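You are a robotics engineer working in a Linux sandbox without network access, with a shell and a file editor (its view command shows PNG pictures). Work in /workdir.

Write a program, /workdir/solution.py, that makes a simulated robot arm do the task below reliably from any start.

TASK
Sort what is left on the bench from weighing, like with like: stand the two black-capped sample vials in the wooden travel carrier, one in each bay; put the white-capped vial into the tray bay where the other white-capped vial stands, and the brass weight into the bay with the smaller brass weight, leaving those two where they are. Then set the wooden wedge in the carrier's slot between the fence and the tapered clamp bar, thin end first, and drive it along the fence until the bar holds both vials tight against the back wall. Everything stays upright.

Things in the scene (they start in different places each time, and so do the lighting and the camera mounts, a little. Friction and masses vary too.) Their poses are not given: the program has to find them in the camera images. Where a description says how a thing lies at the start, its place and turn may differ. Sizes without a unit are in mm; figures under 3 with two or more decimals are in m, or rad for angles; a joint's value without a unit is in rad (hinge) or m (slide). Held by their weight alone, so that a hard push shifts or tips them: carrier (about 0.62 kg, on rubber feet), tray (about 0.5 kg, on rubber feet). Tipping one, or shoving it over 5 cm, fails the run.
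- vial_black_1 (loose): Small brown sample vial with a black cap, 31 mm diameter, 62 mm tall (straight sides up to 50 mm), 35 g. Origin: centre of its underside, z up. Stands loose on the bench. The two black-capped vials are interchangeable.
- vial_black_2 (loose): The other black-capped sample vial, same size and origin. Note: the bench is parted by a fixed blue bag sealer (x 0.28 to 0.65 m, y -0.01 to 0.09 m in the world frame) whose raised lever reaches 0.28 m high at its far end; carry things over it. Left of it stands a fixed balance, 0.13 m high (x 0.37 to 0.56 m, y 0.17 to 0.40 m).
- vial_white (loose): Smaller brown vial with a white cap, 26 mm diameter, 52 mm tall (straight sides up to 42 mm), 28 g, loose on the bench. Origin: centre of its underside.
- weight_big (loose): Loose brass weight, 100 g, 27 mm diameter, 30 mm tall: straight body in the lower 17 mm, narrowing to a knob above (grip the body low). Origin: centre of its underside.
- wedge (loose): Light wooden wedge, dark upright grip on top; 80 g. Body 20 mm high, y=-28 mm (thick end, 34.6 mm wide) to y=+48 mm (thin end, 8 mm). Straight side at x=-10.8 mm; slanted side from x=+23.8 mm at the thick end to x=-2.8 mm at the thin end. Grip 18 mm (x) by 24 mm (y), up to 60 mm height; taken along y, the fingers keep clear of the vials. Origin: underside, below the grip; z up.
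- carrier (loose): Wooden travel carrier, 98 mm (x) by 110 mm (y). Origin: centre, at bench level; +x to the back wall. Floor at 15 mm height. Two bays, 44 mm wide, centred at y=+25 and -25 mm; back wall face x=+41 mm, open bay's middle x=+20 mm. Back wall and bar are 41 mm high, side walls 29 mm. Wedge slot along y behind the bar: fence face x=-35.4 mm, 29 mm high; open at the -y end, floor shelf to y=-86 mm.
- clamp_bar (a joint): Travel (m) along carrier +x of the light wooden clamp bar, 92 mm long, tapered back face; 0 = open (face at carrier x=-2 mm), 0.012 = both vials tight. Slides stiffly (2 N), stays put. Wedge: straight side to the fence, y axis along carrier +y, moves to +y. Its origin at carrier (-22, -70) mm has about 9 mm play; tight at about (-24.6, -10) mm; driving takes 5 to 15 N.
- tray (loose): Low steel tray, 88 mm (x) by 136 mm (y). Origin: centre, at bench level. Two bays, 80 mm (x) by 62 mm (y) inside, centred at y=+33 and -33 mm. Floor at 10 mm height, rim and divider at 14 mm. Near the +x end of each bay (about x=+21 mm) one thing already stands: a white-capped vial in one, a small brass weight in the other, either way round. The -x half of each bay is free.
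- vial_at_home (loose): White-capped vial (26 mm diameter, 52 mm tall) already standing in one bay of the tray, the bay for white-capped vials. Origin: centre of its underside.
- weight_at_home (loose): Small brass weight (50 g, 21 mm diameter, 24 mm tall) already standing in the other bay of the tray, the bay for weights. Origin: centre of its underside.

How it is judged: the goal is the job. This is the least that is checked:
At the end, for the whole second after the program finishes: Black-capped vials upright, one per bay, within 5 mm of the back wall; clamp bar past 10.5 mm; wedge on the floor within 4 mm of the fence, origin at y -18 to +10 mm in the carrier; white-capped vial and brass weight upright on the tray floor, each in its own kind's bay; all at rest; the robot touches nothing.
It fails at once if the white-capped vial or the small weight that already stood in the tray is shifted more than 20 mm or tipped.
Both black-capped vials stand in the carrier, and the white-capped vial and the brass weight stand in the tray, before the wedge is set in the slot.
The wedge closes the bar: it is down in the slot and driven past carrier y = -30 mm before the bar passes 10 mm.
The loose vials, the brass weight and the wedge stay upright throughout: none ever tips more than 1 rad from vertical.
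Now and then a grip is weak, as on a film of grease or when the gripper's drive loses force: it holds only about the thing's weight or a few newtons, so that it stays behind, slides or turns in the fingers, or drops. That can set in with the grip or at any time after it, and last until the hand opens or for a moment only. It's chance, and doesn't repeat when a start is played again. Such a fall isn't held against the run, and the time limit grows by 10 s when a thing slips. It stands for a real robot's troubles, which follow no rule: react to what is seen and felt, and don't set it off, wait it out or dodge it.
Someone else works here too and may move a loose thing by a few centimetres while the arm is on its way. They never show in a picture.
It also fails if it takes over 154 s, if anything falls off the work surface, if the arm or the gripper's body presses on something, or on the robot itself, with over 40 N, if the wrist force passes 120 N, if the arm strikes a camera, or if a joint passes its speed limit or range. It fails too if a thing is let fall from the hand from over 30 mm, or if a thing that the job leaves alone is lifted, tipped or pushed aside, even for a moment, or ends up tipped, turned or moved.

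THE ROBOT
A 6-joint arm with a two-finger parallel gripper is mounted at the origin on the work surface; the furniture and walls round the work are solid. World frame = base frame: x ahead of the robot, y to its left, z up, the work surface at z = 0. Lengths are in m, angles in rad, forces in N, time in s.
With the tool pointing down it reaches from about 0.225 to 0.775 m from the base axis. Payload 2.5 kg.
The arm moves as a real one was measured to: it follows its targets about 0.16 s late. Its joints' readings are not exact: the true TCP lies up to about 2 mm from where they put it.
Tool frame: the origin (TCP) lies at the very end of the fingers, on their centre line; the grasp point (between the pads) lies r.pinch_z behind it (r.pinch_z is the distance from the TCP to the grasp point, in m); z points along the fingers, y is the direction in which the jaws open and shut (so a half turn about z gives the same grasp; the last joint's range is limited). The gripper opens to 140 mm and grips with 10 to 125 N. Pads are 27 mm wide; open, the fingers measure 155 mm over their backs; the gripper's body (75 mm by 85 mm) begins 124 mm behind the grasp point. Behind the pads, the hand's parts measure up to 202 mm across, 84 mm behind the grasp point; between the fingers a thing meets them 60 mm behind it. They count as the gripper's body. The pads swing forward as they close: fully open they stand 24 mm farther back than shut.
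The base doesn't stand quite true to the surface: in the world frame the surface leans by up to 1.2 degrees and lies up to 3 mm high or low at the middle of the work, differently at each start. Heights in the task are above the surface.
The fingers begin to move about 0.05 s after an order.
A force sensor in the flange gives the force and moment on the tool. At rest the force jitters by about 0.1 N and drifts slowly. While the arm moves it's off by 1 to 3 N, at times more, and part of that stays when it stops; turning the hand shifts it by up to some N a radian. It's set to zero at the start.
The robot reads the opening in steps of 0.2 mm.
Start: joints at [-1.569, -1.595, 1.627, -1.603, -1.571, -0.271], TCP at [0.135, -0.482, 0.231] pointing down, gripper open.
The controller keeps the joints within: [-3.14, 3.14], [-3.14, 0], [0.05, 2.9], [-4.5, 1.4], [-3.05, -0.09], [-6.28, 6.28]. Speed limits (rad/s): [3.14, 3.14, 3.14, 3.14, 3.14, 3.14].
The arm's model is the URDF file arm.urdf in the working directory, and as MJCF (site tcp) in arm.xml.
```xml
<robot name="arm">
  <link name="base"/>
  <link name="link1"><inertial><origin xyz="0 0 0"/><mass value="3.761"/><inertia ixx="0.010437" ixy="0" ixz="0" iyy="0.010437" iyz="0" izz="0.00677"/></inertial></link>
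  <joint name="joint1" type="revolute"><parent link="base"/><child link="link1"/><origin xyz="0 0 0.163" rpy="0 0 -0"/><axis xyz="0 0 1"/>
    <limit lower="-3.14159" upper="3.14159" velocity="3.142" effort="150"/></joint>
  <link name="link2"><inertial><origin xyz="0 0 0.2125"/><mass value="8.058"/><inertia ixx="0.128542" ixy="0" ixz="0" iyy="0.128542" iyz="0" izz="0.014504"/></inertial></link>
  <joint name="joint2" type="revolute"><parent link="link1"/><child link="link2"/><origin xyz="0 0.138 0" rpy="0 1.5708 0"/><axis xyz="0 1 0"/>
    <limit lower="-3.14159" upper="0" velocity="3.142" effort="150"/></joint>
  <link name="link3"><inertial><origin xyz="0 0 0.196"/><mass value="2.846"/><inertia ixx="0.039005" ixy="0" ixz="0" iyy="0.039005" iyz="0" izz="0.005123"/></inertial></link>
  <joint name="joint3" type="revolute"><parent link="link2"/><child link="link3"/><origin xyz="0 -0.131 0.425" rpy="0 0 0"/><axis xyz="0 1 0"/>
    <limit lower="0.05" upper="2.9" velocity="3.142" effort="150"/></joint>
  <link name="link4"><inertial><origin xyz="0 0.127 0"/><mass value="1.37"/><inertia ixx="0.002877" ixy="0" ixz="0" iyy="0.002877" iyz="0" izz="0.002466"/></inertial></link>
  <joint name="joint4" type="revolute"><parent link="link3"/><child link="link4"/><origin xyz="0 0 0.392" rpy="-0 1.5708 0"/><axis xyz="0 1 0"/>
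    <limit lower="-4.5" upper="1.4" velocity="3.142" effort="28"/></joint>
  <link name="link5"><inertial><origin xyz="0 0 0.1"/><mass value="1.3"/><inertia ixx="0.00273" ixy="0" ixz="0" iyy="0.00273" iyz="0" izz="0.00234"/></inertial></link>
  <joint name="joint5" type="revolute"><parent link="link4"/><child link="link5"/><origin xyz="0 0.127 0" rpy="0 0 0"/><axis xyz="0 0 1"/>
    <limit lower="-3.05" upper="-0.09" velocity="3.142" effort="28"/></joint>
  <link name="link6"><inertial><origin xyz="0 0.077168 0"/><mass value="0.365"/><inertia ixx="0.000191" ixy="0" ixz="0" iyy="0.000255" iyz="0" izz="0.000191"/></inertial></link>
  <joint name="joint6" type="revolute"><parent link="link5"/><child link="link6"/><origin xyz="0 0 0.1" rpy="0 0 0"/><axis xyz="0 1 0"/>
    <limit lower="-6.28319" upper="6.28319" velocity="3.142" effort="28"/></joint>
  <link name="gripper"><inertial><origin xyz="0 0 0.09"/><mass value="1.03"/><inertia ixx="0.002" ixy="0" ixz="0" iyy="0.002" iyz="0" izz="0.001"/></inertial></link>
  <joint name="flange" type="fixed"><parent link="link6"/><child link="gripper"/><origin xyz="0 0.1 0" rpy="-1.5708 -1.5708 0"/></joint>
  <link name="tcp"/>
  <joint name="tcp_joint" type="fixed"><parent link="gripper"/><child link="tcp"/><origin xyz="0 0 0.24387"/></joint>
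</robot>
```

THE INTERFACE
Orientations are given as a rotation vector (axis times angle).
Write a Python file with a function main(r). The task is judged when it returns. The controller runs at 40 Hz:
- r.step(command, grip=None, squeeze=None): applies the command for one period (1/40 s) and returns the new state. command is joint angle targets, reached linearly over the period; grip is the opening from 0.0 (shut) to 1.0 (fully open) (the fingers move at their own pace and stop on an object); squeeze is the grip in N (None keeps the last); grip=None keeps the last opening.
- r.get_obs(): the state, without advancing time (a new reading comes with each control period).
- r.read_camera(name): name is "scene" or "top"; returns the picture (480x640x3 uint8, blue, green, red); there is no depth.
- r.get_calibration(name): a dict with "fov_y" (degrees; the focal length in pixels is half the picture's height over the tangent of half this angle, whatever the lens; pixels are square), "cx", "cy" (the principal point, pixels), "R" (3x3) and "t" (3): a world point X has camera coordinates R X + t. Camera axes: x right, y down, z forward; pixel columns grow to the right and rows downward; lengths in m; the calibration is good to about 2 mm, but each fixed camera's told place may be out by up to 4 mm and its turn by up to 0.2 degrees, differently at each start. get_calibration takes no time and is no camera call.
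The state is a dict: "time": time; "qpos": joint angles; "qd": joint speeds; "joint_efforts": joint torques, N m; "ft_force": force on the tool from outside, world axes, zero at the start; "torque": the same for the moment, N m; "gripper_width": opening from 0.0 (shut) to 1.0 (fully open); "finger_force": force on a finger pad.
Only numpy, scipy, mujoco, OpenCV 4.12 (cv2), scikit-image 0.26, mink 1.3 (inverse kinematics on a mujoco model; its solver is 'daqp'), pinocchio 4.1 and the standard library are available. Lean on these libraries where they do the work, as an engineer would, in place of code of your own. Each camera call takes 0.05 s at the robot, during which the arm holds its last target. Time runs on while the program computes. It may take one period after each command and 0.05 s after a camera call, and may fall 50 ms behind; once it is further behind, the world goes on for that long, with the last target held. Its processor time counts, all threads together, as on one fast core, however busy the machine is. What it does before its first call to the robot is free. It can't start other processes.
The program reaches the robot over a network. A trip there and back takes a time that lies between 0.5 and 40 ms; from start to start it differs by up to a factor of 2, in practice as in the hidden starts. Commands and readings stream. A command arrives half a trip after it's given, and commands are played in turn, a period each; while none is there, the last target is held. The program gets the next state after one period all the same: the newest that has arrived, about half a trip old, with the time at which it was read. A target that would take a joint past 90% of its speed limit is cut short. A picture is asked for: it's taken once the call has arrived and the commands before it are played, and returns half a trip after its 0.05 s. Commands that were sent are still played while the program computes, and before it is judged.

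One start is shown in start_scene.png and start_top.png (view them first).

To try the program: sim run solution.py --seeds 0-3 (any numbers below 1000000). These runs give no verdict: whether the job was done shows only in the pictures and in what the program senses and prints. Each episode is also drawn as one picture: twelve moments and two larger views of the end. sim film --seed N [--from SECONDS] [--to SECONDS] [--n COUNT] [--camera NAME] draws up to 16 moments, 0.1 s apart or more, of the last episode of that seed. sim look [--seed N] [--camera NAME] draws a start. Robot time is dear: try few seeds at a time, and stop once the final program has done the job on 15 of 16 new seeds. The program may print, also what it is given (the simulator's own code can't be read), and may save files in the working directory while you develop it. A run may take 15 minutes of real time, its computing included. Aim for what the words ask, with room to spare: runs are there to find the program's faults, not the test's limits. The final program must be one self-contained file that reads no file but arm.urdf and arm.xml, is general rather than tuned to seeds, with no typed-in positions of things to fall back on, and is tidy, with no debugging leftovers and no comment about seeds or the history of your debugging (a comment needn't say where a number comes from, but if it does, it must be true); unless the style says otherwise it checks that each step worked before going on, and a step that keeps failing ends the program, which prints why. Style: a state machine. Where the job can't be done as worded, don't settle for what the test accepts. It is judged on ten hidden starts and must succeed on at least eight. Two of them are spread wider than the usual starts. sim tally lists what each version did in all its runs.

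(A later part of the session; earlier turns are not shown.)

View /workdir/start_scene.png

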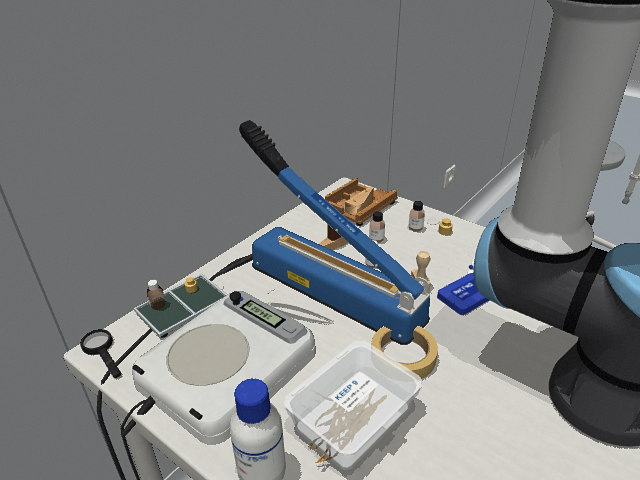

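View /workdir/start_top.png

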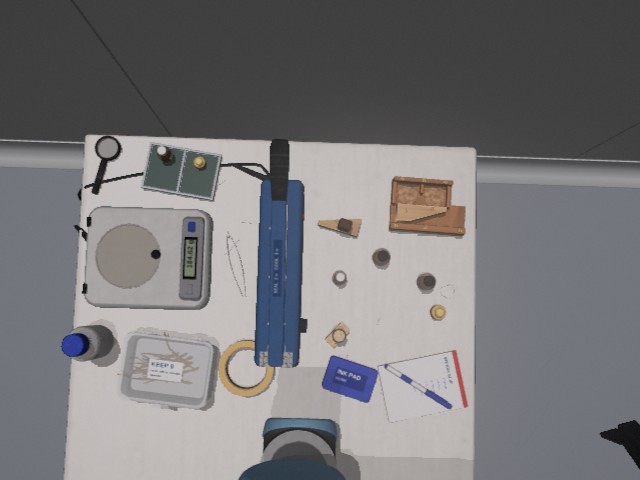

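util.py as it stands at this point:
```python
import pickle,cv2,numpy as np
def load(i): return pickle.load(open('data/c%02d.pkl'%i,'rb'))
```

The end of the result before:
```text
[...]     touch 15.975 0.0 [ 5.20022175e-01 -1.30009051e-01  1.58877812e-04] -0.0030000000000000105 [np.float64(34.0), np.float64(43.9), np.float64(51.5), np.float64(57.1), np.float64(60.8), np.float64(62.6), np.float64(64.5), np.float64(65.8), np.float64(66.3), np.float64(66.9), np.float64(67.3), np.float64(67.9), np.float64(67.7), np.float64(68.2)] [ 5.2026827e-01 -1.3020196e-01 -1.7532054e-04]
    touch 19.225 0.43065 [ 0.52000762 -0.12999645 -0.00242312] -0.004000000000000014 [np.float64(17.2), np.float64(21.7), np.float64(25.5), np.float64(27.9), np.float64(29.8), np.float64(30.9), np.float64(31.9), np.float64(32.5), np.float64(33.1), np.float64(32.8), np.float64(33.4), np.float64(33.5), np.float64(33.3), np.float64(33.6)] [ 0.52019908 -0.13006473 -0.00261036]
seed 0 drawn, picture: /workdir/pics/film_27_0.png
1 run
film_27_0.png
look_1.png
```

```bash
cd /workdir; python3 -c "
import pickle,cv2,numpy as np
log,pics,ct,cs=pickle.load(open('data/exp1.pkl','rb'))
ims=[cv2.resize(pics[i][0][130:400,300:600],None,fx=2,fy=2,interpolation=cv2.INTER_CUBIC) for i in (1,2,3,4,6,8)]
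cv2.imwrite('z.png',np.vstack([np.hstack(ims[:3]),np.hstack(ims[3:])]))
np.set_printoptions(precision=4,suppress=True,linewidth=200)
print(log[::8,[0,1,3,4,6,7,8,9,10,11,13,14]])
"
```

View /workdir/z.png

View /workdir/pics/film_27_0.png

```text
[[ 0.1417  0.1347  0.2312 ... -0.0113  1.0003  0.    ]
 [ 0.3417  0.137   0.231  ...  0.027   0.7209  0.    ]
 [ 0.5417  0.1484  0.23   ...  0.077   0.3645  0.    ]
 ...
 [20.5667  0.52    0.0983 ...  0.2923  1.0003  0.    ]
 [20.7667  0.52    0.1    ...  0.2904  1.0003  0.    ]
 [20.9667  0.52    0.1    ...  0.2854  1.0003  0.    ]]
```

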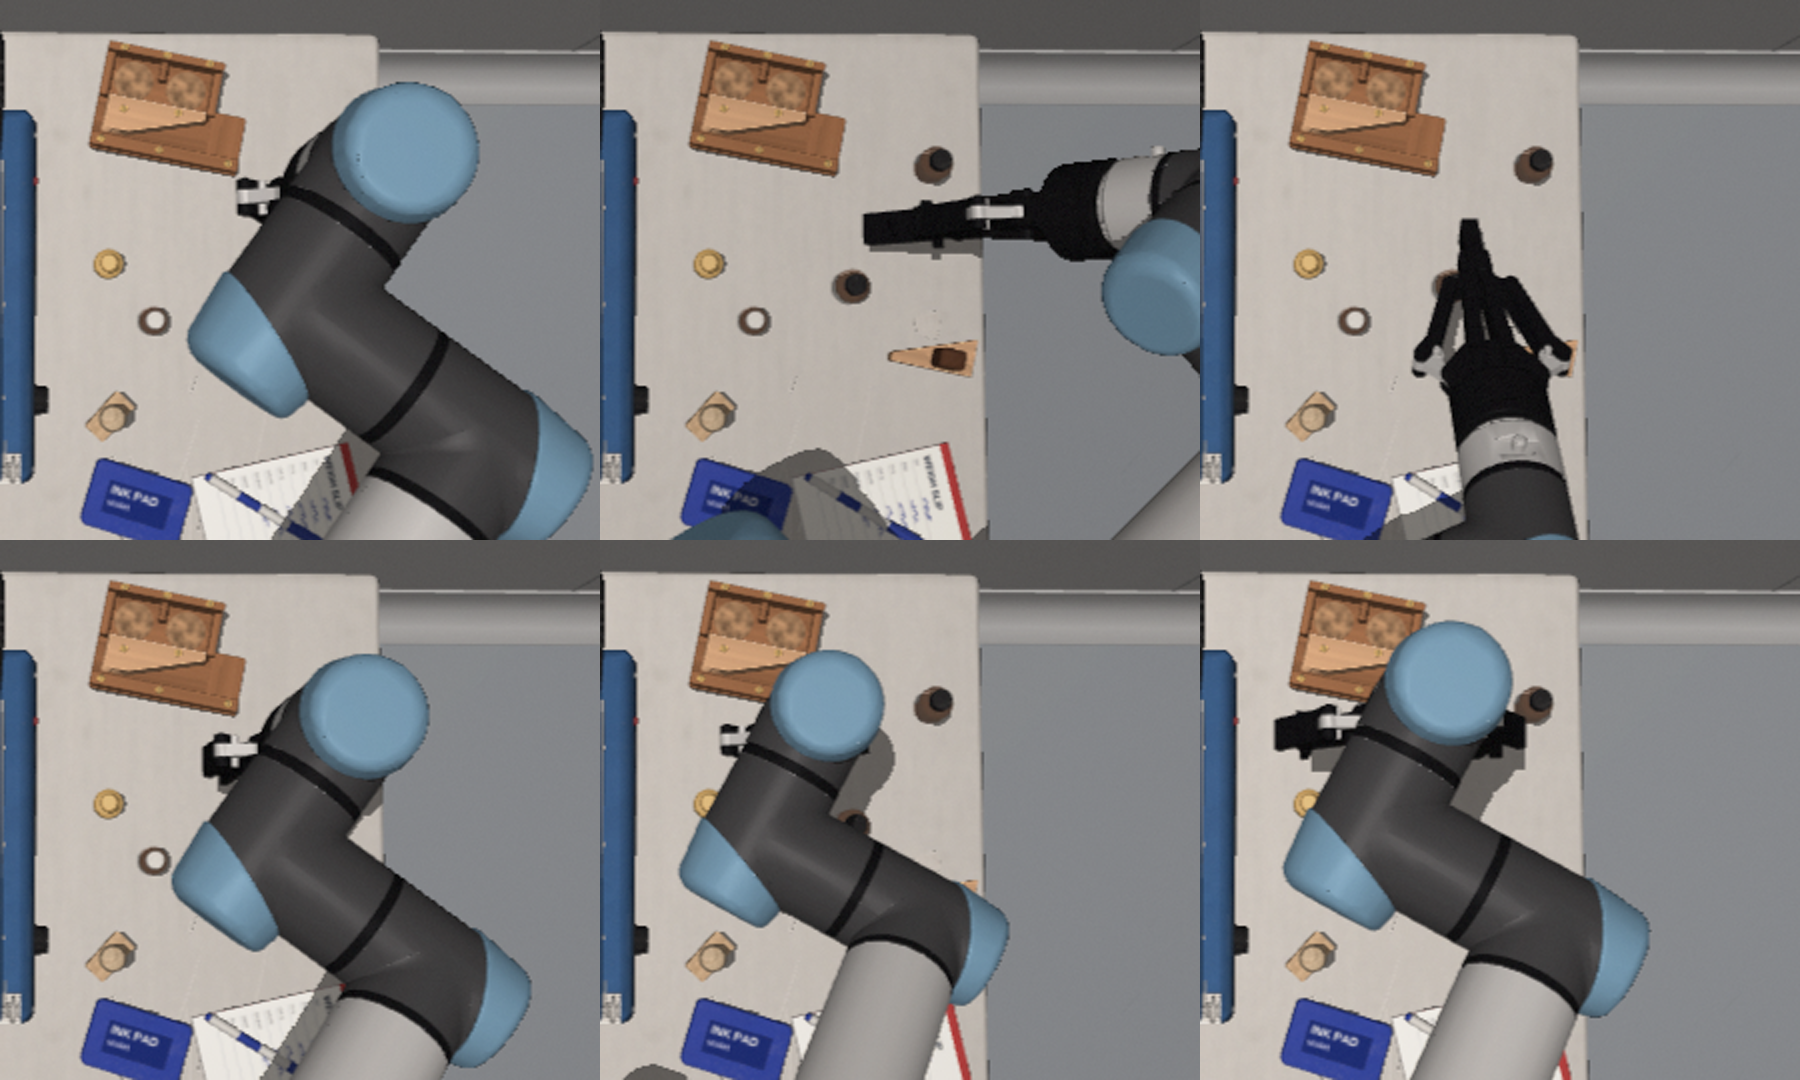

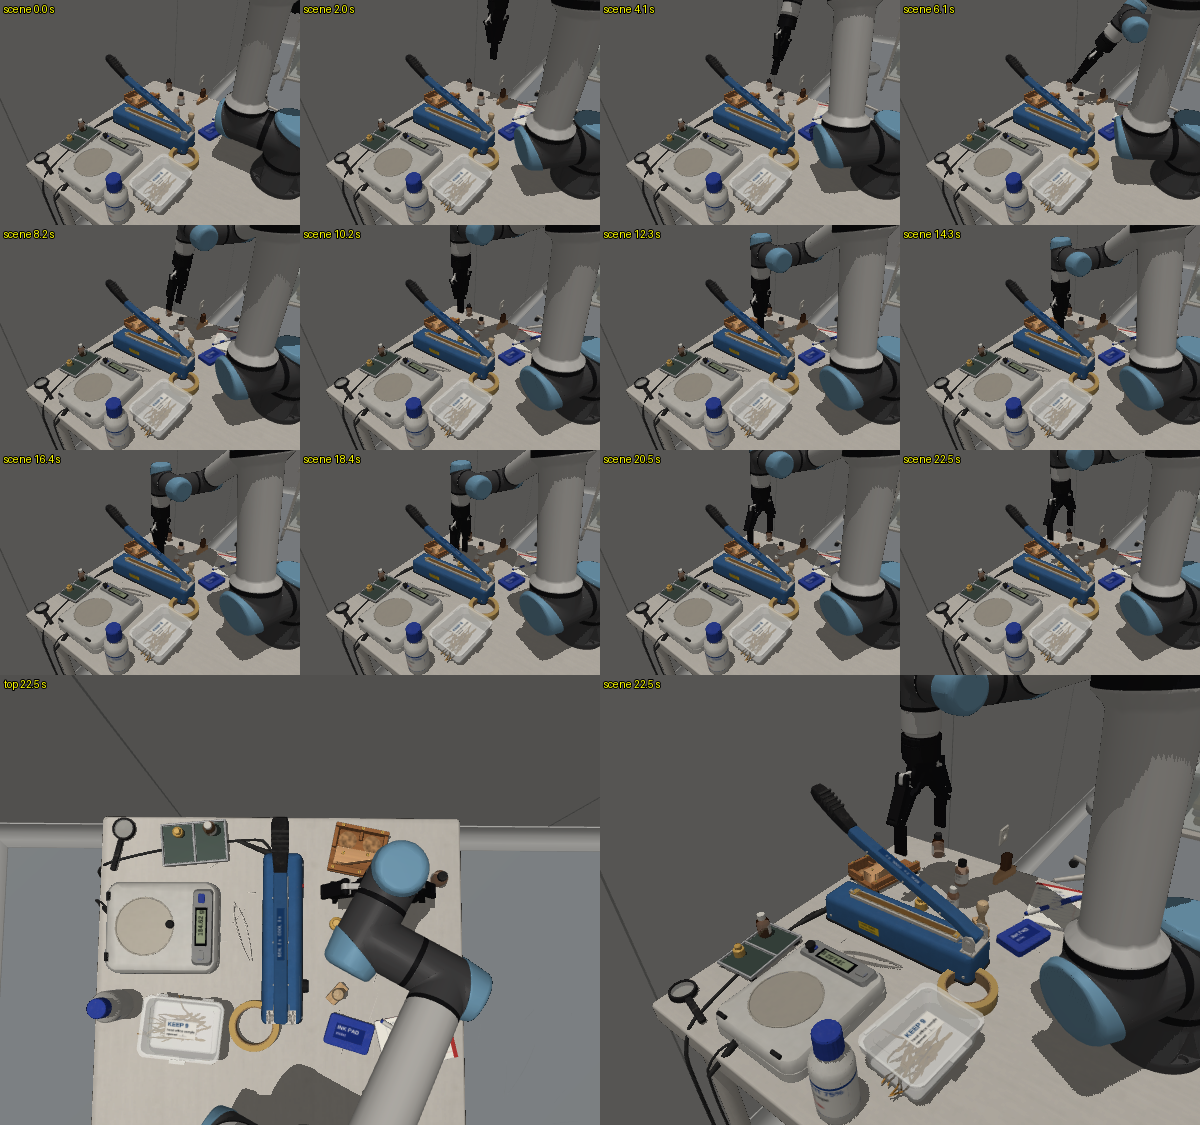

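```bash
cd /workdir; python3 -c "
import pickle,cv2,numpy as np
log,pics,ct,cs=pickle.load(open('data/exp1.pkl','rb'))
np.set_printoptions(precision=4,suppress=True,linewidth=200,threshold=100000)
print(log[::10,[0,1,3,4,6,7,8,9,10,11,13,14]])
print(log[(log[:,0]>13.)&(log[:,0]<13.8)][:,[0,3,6,7,8,9,10,11]])
from util import *
ims=[]
for i in (1,3,22,8):
  d=load(i); ims.append(cv2.resize(np.mean(d['top'],0).astype(np.uint8)[130:220,130:250],None,fx=7,fy=7,interpolation=cv2.INTER_CUBIC))
for i in (22,11):
  d=load(i); ims.append(cv2.resize(d['scene'][0][255:345,130:250],None,fx=7,fy=7,interpolation=cv2.INTER_CUBIC))
cv2.imwrite('z.png',np.vstack([np.hstack(ims[:2]),np.hstack(ims[2:4]),np.hstack(ims[4:])]))
"
```

View /workdir/z.png

```text
[[  0.1417   0.1347   0.2312   0.1347   0.2312   0.2656   0.157    0.016   -0.0007  -0.0113   1.0003   0.    ]
 [  0.3917   0.1388   0.2308   0.1355   0.2311  -0.6454  -0.3379   0.0744  -0.0364   0.0326   0.6318   0.    ]
 [  0.6417   0.1588   0.2291   0.145    0.2302  -1.3883   0.2836   0.4018  -0.038    0.0922   0.1863   0.    ]
 [  0.8917   0.1992   0.2257   0.1729   0.2279  -2.1807  -0.8582  -1.1263  -0.0552   0.1258   0.       0.    ]
 [  1.1417   0.257    0.2207   0.2205   0.2239  -2.8737   0.2423   0.0166  -0.0471   0.1568   0.       0.    ]
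 [  1.3917   0.3242   0.215    0.2826   0.2187  -4.8569   0.359   -0.506   -0.0241   0.1572   0.       0.    ]
 [  1.6417   0.3903   0.2094   0.3499   0.2129  -5.1759  -1.1449   1.7419  -0.0358   0.1829   0.       0.    ]
 [  1.8917   0.4452   0.2047   0.4121   0.2076  -5.7955  -1.8657   0.2715  -0.0321   0.2081   0.       0.    ]
 [  2.1417   0.4815   0.2016   0.4601   0.2035  -8.3287  -2.1855   0.038   -0.07     0.2226   0.       0.    ]
 [  2.3917   0.4977   0.2002   0.4886   0.201   -8.4502  -4.0824  -0.8419  -0.1028   0.2449   0.       0.    ]
 [  2.6417   0.5      0.2      0.4988   0.2001  -8.3513  -4.0467  -0.4285  -0.1166   0.25     0.       0.    ]
 [  2.8917   0.5      0.2      0.4999   0.2     -8.9113  -4.7815  -0.2511  -0.1604   0.3025   0.       0.    ]
 [  3.2583   0.5      0.1987   0.5      0.1999  -8.6246  -3.9919  -0.0491  -0.1361   0.3073   0.       0.    ]
 [  3.5083   0.5      0.1858   0.5001   0.1949  -8.2054  -3.2041   0.0882  -0.1278   0.2945   0.       0.    ]
 [  3.7583   0.5      0.1593   0.5      0.1762  -8.0987  -3.8514   1.9047  -0.3717   0.2607   0.       0.    ]
 [  4.0083   0.5      0.1289   0.4998   0.1471  -8.3334  -3.2566   1.4327  -0.7821   0.2301   0.       0.    ]
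 [  4.2583   0.5      0.1072   0.4998   0.1194  -7.9625  -5.4455   2.1401  -1.1567   0.1964   0.       0.    ]
 [  4.5083   0.5      0.1001   0.4999   0.1035  -8.3943  -4.9405   1.7968  -1.3231   0.1812   0.       0.    ]
 [  4.7583   0.5      0.1      0.5      0.1001  -8.5765  -4.438    2.2436  -1.2817   0.1634   0.       0.    ]
 [  5.1333   0.5      0.1      0.5      0.1     -8.8694  -4.5167   2.5515  -1.2762   0.1619   0.       0.    ]
 [  5.3833   0.5      0.1      0.5001   0.0998  -7.9001  -4.1792   2.5267  -1.2789   0.1418   0.       0.    ]
 [  5.6333   0.5      0.1      0.5003   0.0997  -8.489   -4.137    1.3181  -1.2035   0.3497   0.       0.    ]
 [  5.8833   0.5      0.1      0.5007   0.0995  -7.6137  -4.9307   0.4887  -0.8908   0.77     0.       0.    ]
 [  6.1333   0.5      0.1      0.5009   0.0991  -7.9926  -3.9757  -2.6441  -0.5072   1.2766   0.       0.    ]
 [  6.3833   0.5      0.1      0.5004   0.0991  -6.5618  -3.9639  -4.451   -0.2217   1.5935   0.       0.    ]
 [  6.6333   0.5      0.1      0.5      0.0997  -6.0198  -3.8466  -4.765   -0.1342   1.652    0.       0.    ]
 [  6.8833   0.5      0.1      0.5      0.1     -5.9394  -3.9623  -5.0632  -0.1463   1.6511   0.       0.    ]
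 [  7.25     0.5      0.1      0.5      0.0999  -6.0231  -4.0933  -5.5834  -0.1396   1.6638   0.2781   0.    ]
 [  7.5      0.5      0.1      0.4999   0.0995  -6.3472  -4.1212  -4.5371  -0.1364   1.6051   0.4995   0.    ]
 [  7.75     0.5      0.1      0.5002   0.099   -8.0533  -4.0304  -3.7664  -0.1618   1.3564   0.4995   0.    ]
 [  8.       0.5      0.1      0.5004   0.0991  -8.763   -4.0218  -2.0885  -0.1699   0.9022   0.4995   0.    ]
 [  8.25     0.5      0.1      0.5003   0.0996  -8.2526  -4.6939  -0.5957  -0.1627   0.4834   0.4995   0.    ]
 [  8.5      0.5      0.1      0.5002   0.0999  -7.9511  -3.7404  -0.4239  -0.131    0.2777   0.4995   0.    ]
 [  8.75     0.5      0.1      0.5      0.1     -8.9343  -4.0808  -0.5286  -0.1326   0.3094   0.4995   0.    ]
 [  9.1167   0.5003   0.1      0.5      0.1     -8.9693  -4.4276  -0.5477  -0.1622   0.3096   0.3996   0.    ]
 [  9.3667   0.5055   0.1      0.5018   0.1     -8.4116  -4.8472  -0.4713  -0.2229   0.3126   0.0014   0.    ]
 [  9.6167   0.5145   0.1      0.509    0.1     -7.4682  -4.6474   0.2067  -0.1791   0.2734   0.       0.    ]
 [  9.8667   0.5197   0.1      0.517    0.1     -8.9008  -4.1282  -0.6045  -0.0902   0.2867   0.       0.    ]
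 [ 10.1167   0.52     0.1      0.5198   0.1     -7.9179  -4.0755  -0.0283  -0.1255   0.2772   0.       0.    ]
 [ 10.4833   0.52     0.1      0.52     0.1     -8.1892  -4.4089  -0.0116  -0.162    0.2924   0.       0.    ]
 [ 10.7333   0.52     0.0888   0.5201   0.0978  -8.5581  -4.5091   0.3891  -0.1361   0.289    0.       0.    ]
 [ 10.9833   0.52     0.0535   0.5203   0.0763  -8.1213  -4.4206   0.5596  -0.1608   0.2874   0.       0.    ]
 [ 11.2333   0.52     0.0217   0.5201   0.0399  -8.7526  -3.2211   0.0516  -0.1351   0.2825   0.       0.    ]
 [ 11.4833   0.52     0.015    0.5199   0.0181  -8.5808  -3.9793  -0.8459  -0.1469   0.2831   0.       0.    ]
 [ 11.7333   0.52     0.015    0.52     0.0151  -8.0739  -4.0088   0.3113  -0.1409   0.2907   0.       0.    ]
 [ 11.9833   0.52     0.0147   0.52     0.015   -8.0538  -3.9792   0.4733  -0.1338   0.2871   0.       0.    ]
 [ 12.2333   0.52     0.0122   0.52     0.0138  -8.3802  -3.7128   0.416   -0.1397   0.3014   0.       0.    ]
 [ 12.4833   0.52     0.0097   0.52     0.0113  -8.2115  -3.7996   0.6573  -0.1394   0.2738   0.       0.    ]
 [ 12.7333   0.52     0.0072   0.52     0.0088  -8.7749  -3.9517   0.2902  -0.1322   0.2941   0.       0.    ]
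 [ 12.9833   0.52     0.0047   0.52     0.0063  -8.415   -4.3184   0.6307  -0.1608   0.2709   0.       0.    ]
 [ 13.2333   0.52     0.0022   0.52     0.0038  -8.3855  -4.0387   0.207   -0.1422   0.2783   0.       0.    ]
 [ 13.4833   0.52    -0.0003   0.52     0.0013  -9.2308  -3.5718   0.2964  -0.1285   0.3192   0.       0.    ]
 [ 13.7333   0.52    -0.0015   0.5201   0.0001 -22.2583   1.9858  33.4463   2.0466   5.1926   0.      16.4374]
 [ 14.1      0.52    -0.0015   0.5202   0.     -24.9293   2.8884  37.4662   2.3495   5.9592   0.      18.3909]
 [ 14.35     0.52     0.0083   0.52     0.0013  -8.2902  -4.1333  -0.4742  -0.1455   0.2692   0.       0.    ]
 [ 14.6      0.52     0.015    0.5201   0.0123  -8.3251  -3.7574  -0.1357  -0.1561   0.2738   0.       0.    ]
 [ 14.85     0.52     0.015    0.52     0.0149  -8.4357  -4.2917  -0.5335  -0.1453   0.2787   0.       0.    ]
 [ 15.1      0.52     0.0145   0.52     0.015   -8.0909  -3.8261  -0.5763  -0.1453   0.2766   0.       0.    ]
 [ 15.35     0.52     0.0095   0.52     0.0125  -8.4033  -4.4923  -0.2002  -0.1427   0.295    0.       0.    ]
 [ 15.6      0.52     0.0045   0.52     0.0076  -8.2322  -4.7542   0.4684  -0.1655   0.2773   0.       0.    ]
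 [ 15.85     0.52    -0.0005   0.52     0.0026  -8.8658  -3.8742   0.5006  -0.1319   0.3113   0.       0.    ]
 [ 16.1      0.52    -0.003    0.5202  -0.0001 -33.6258   7.2951  60.1701   3.7887   9.1616   0.      29.7324]
 [ 16.35     0.52    -0.003    0.5203  -0.0002 -38.4013   8.9711  67.5793   4.3694  10.6663   0.      33.5305]
 [ 16.6      0.52     0.0077   0.5201   0.0001  -8.7967  -3.9484  -0.7427  -0.0778   0.3236   0.3685   0.    ]
 [ 16.85     0.52     0.015    0.5201   0.012   -8.4733  -3.8765   0.3998  -0.138    0.2739   0.4306   0.    ]
 [ 17.1      0.52     0.015    0.52     0.0149  -8.183   -3.8858  -0.1636  -0.1445   0.285    0.4306   0.    ]
 [ 17.35     0.52     0.0147   0.52     0.015   -8.3313  -4.1979  -0.5595  -0.1544   0.282    0.4306   0.    ]
 [ 17.6      0.52     0.0122   0.52     0.0138  -8.8009  -4.3827  -1.0997  -0.144    0.2992   0.4306   0.    ]
 [ 17.85     0.52     0.0097   0.52     0.0113  -8.6939  -3.4016  -0.5239  -0.1216   0.3052   0.4306   0.    ]
 [ 18.1      0.52     0.0072   0.52     0.0088  -8.3103  -4.1865   0.3444  -0.1269   0.2801   0.4306   0.    ]
 [ 18.35     0.52     0.0047   0.52     0.0063  -8.3997  -4.4723   0.0652  -0.1556   0.2782   0.4306   0.    ]
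 [ 18.6      0.52     0.0022   0.52     0.0038  -8.8863  -4.0047   0.69    -0.1515   0.2758   0.4306   0.    ]
 [ 18.85     0.52    -0.0003   0.52     0.0013  -8.4739  -4.1278   0.2805  -0.1395   0.2871   0.4306   0.    ]
 [ 19.1      0.52    -0.0028   0.52    -0.0012  -8.0822  -4.1035   0.3959  -0.1484   0.27     0.4306   0.    ]
 [ 19.35     0.52    -0.004    0.5202  -0.0026 -20.7166  -0.2677  29.3651   2.0599   4.4785   0.4306  14.6011]
 [ 19.7167   0.52    -0.004    0.5202  -0.0026 -22.9378   0.4405  33.8138   2.4269   5.2275   0.4306  16.6038]
 [ 19.9667   0.52     0.0097   0.5199  -0.0013  -8.4544  -4.4177  -0.0771  -0.127    0.3073   0.7978   0.    ]
 [ 20.2167   0.52     0.0529   0.52     0.0249  -9.3286  -4.5217  -0.6477  -0.1418   0.2933   1.0003   0.    ]
 [ 20.4667   0.52     0.0918   0.5203   0.0694  -8.6368  -4.3371   0.0644  -0.139    0.2716   1.0003   0.    ]
 [ 20.7167   0.52     0.1      0.5203   0.0963  -8.4454  -4.0373  -0.1039  -0.1371   0.2898   1.0003   0.    ]
 [ 20.9667   0.52     0.1      0.52     0.0998  -8.5944  -4.1489  -0.8005  -0.1317   0.2854   1.0003   0.    ]]
[[ 13.0083   0.0045   0.0061  -7.9271  -4.512    0.5927  -0.1281   0.2823]
 [ 13.0333   0.0042   0.0058  -8.2716  -4.2192   0.5339  -0.1291   0.2793]
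 [ 13.0583   0.004    0.0056  -8.1604  -4.1652   0.3136  -0.1417   0.2735]
 [ 13.0833   0.0037   0.0053  -8.0119  -3.9471   0.83    -0.143    0.26  ]
 [ 13.1083   0.0035   0.0051  -8.2401  -3.7715   0.2539  -0.1287   0.2788]
 [ 13.1333   0.0032   0.0048  -8.601   -3.9827   0.8213  -0.1366   0.3038]
 [ 13.1583   0.003    0.0046  -8.3597  -4.1489   0.4965  -0.1342   0.2781]
 [ 13.1833   0.0027   0.0043  -8.5515  -3.8015   0.4746  -0.126    0.2919]
 [ 13.2083   0.0025   0.0041  -8.3402  -4.2594   0.444   -0.161    0.2907]
 [ 13.2333   0.0022   0.0038  -8.3855  -4.0387   0.207   -0.1422   0.2783]
 [ 13.2583   0.002    0.0036  -8.4656  -4.2545   0.1301  -0.1534   0.2935]
 [ 13.2833   0.0017   0.0033  -8.745   -4.6741   0.1461  -0.1562   0.2839]
 [ 13.3083   0.0015   0.0031  -8.5588  -4.3536   0.1436  -0.1374   0.2883]
 [ 13.3333   0.0012   0.0028  -9.0639  -4.175    0.2077  -0.1275   0.3139]
 [ 13.3583   0.001    0.0026  -8.8488  -4.0386   0.3792  -0.1535   0.2941]
 [ 13.3833   0.0007   0.0023  -8.5977  -4.0479   0.0512  -0.1512   0.3079]
 [ 13.4083   0.0005   0.0021  -8.9558  -4.1769   0.285   -0.1404   0.3188]
 [ 13.4333   0.0002   0.0018  -9.317   -3.6865   0.6068  -0.1345   0.3163]
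 [ 13.4583  -0.       0.0016  -9.078   -3.7095   0.3803  -0.1302   0.2768]
 [ 13.4833  -0.0003   0.0013  -9.2308  -3.5718   0.2964  -0.1285   0.3192]
 [ 13.5083  -0.0005   0.0011  -8.8878  -3.6873   0.4556  -0.1321   0.3119]
 [ 13.5333  -0.0008   0.0008  -8.7177  -3.4481   0.0966  -0.124    0.3085]
 [ 13.5583  -0.001    0.0006  -8.8835  -4.0683   0.4043  -0.1227   0.3172]
 [ 13.5833  -0.0013   0.0003  -9.0841  -3.6917   3.3012  -0.0062   0.4419]
 [ 13.6083  -0.0015   0.0002 -13.7275  -1.3744  14.7651   0.7383   2.1353]
 [ 13.6333  -0.0015   0.0002 -16.2298  -0.6593  20.0493   1.1225   3.007 ]
 [ 13.6583  -0.0015   0.0001 -18.2933   0.0363  25.1275   1.4838   3.8051]
 [ 13.6833  -0.0015   0.0001 -20.1796   1.2205  28.9574   1.742    4.4467]
 [ 13.7083  -0.0015   0.0001 -21.6251   1.3805  31.6827   1.9233   4.8852]
 [ 13.7333  -0.0015   0.0001 -22.2583   1.9858  33.4463   2.0466   5.1926]
 [ 13.7583  -0.0015   0.0001 -23.1906   2.1548  34.3252   2.1474   5.4181]
 [ 13.7833  -0.0015   0.0001 -23.5758   2.6217  35.3262   2.224    5.5743]]
```

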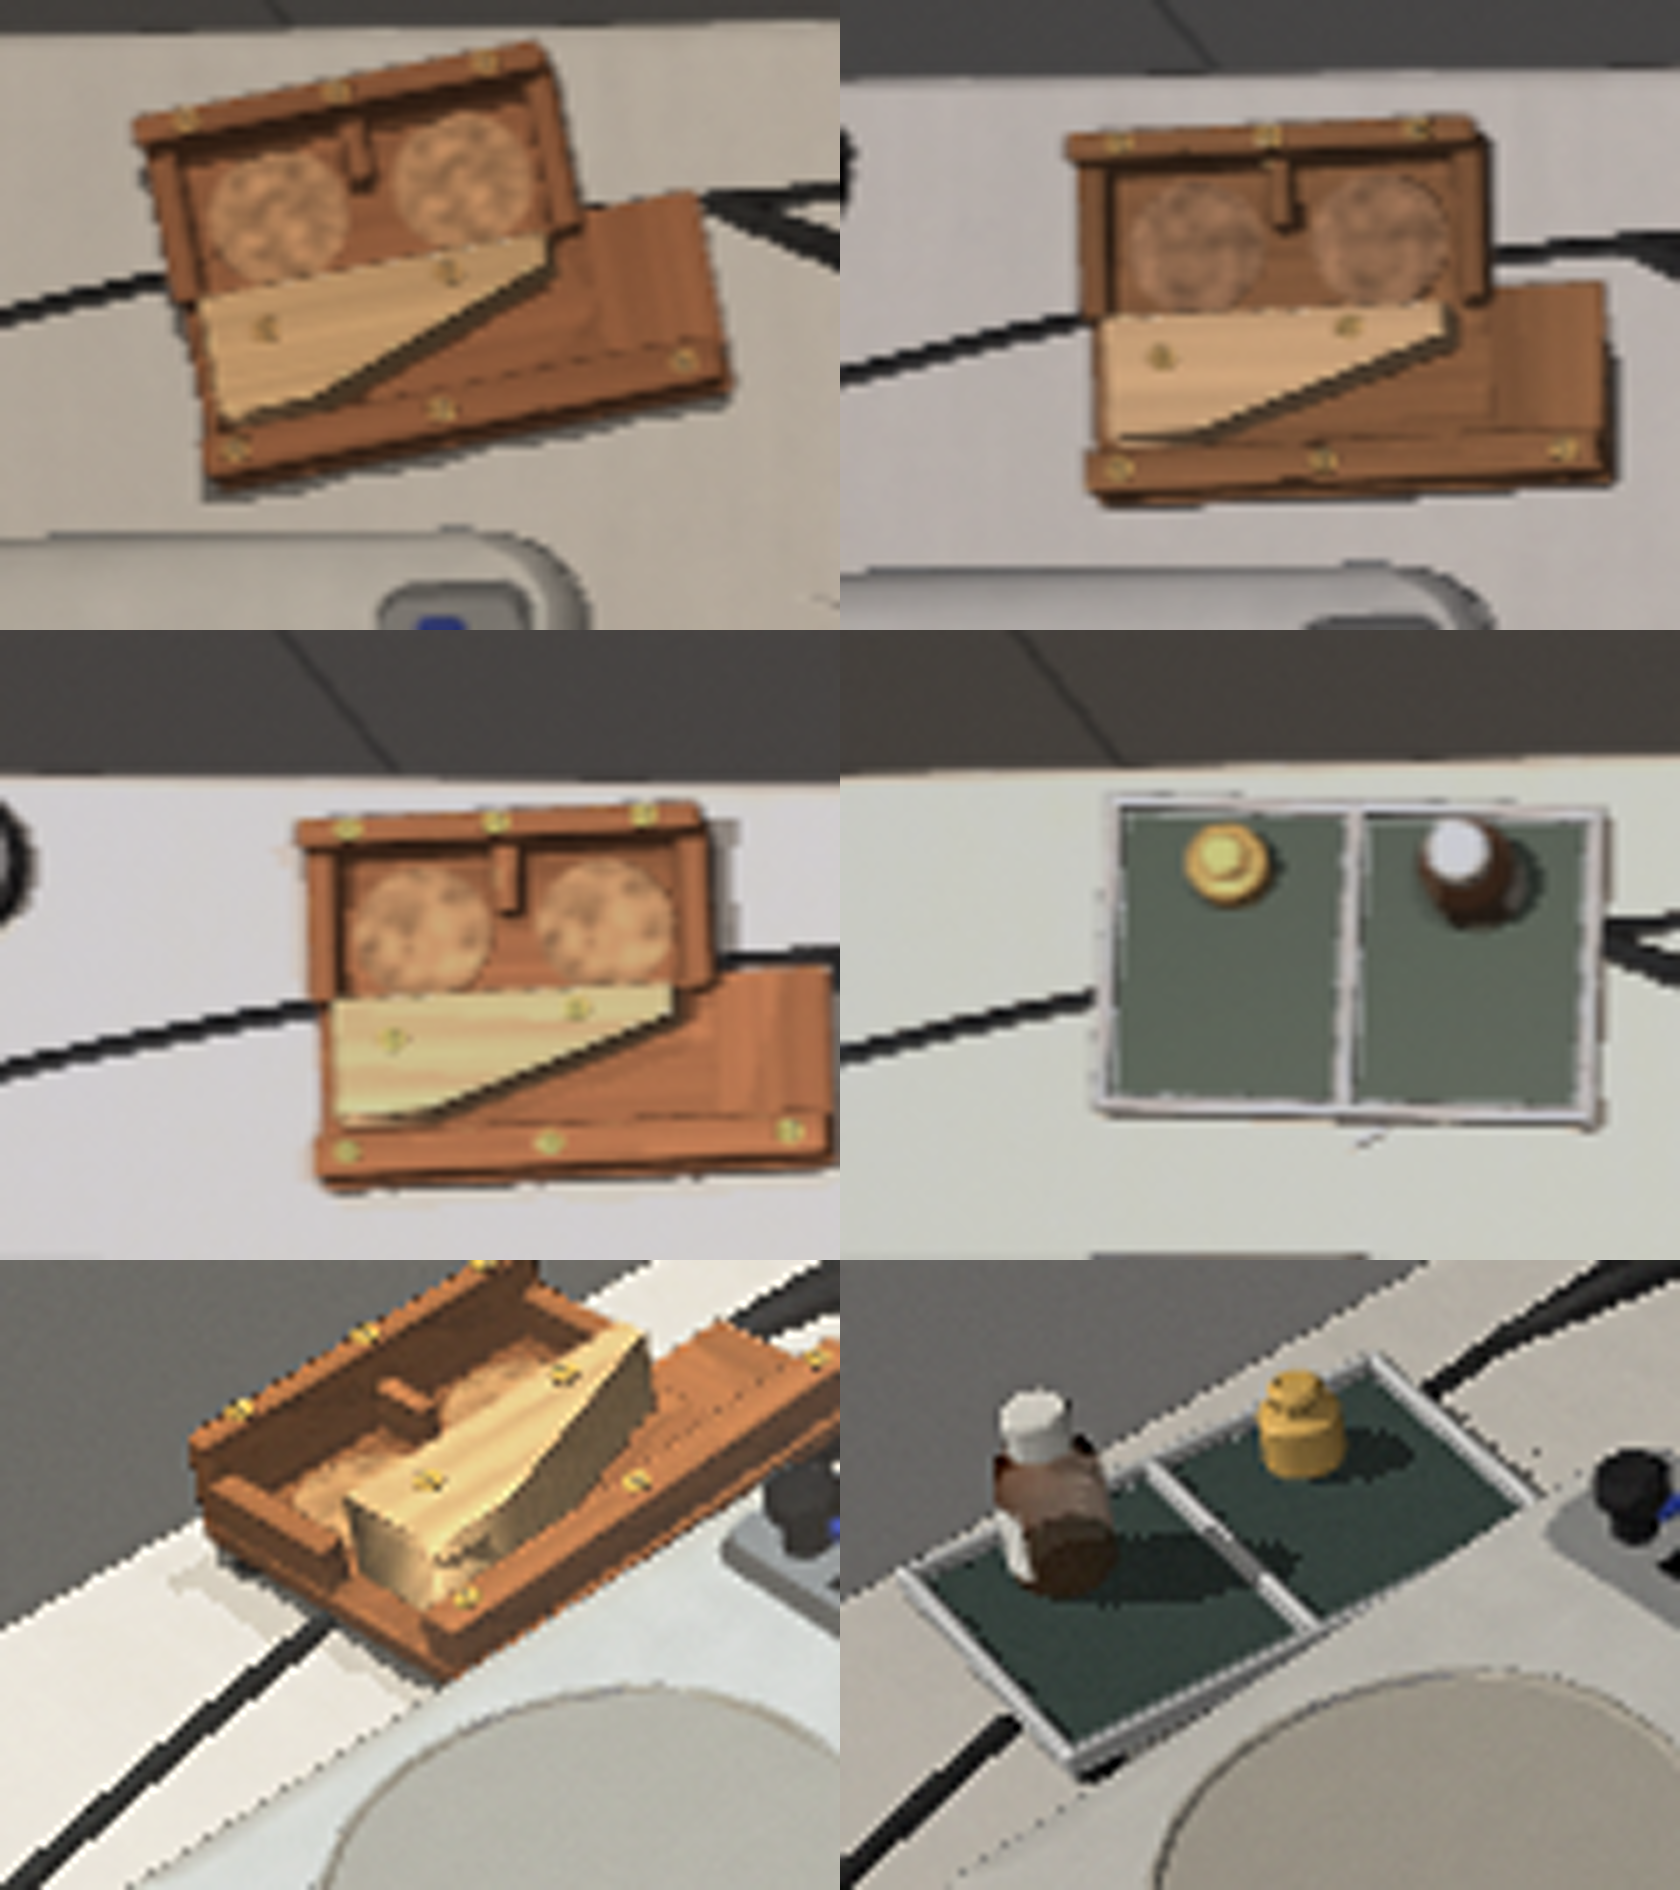

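```bash
cd /workdir; cat > feat.py <<'E'
from util import *
def proj(c,X):
    x=np.asarray(X)@c['R'].T+c['t']; f=240/np.tan(np.radians(c['fov_y'])/2)
    return x[...,:2]/x[...,2:]*f+[c['cx'],c['cy']]
def ortho(img,c,z,x0=.72,x1=.28,y0=.34,y1=-.34,res=.002):
    xs=np.arange(x0,x1,-res);ys=np.arange(y0,y1,-res)
    X=np.stack(np.broadcast_arrays(xs[:,None],ys[None],z),-1)
    uv=proj(c,X).astype(np.float32); return cv2.remap(img,uv,None,cv2.INTER_LINEAR)
def rel(d):
    im=d['top'][0].astype(np.float32); o=ortho(im,d['top_cal'],0.,.68,.35,-.03,-.3).reshape(-1,3)
    l=o.sum(1);a,b=np.percentile(l,[55,85]);return im/np.median(o[(l>=a)&(l<=b)],0)
if __name__=='__main__':
  rows=[]
  for i in (20,23,8,6):
    d=load(i);o=ortho(rel(d),d['top_cal'],.03,res=.0015);B,G,R=o[...,0],o[...,1],o[...,2]
    g=lambda a:cv2.cvtColor(np.clip(a*255,0,255).astype(np.uint8),cv2.COLOR_GRAY2BGR)
    rows.append(np.hstack([np.clip(o*200,0,255).astype(np.uint8),g((R-B)/(R+B+.05)*1.6+.2),g((G-R)/(G+R+.05)*3+.5),g((G-B)/(G+B+.05)*2+.2)]))
  cv2.imwrite('z.png',np.vstack(rows))
E
python3 feat.py
```

View /workdir/z.png

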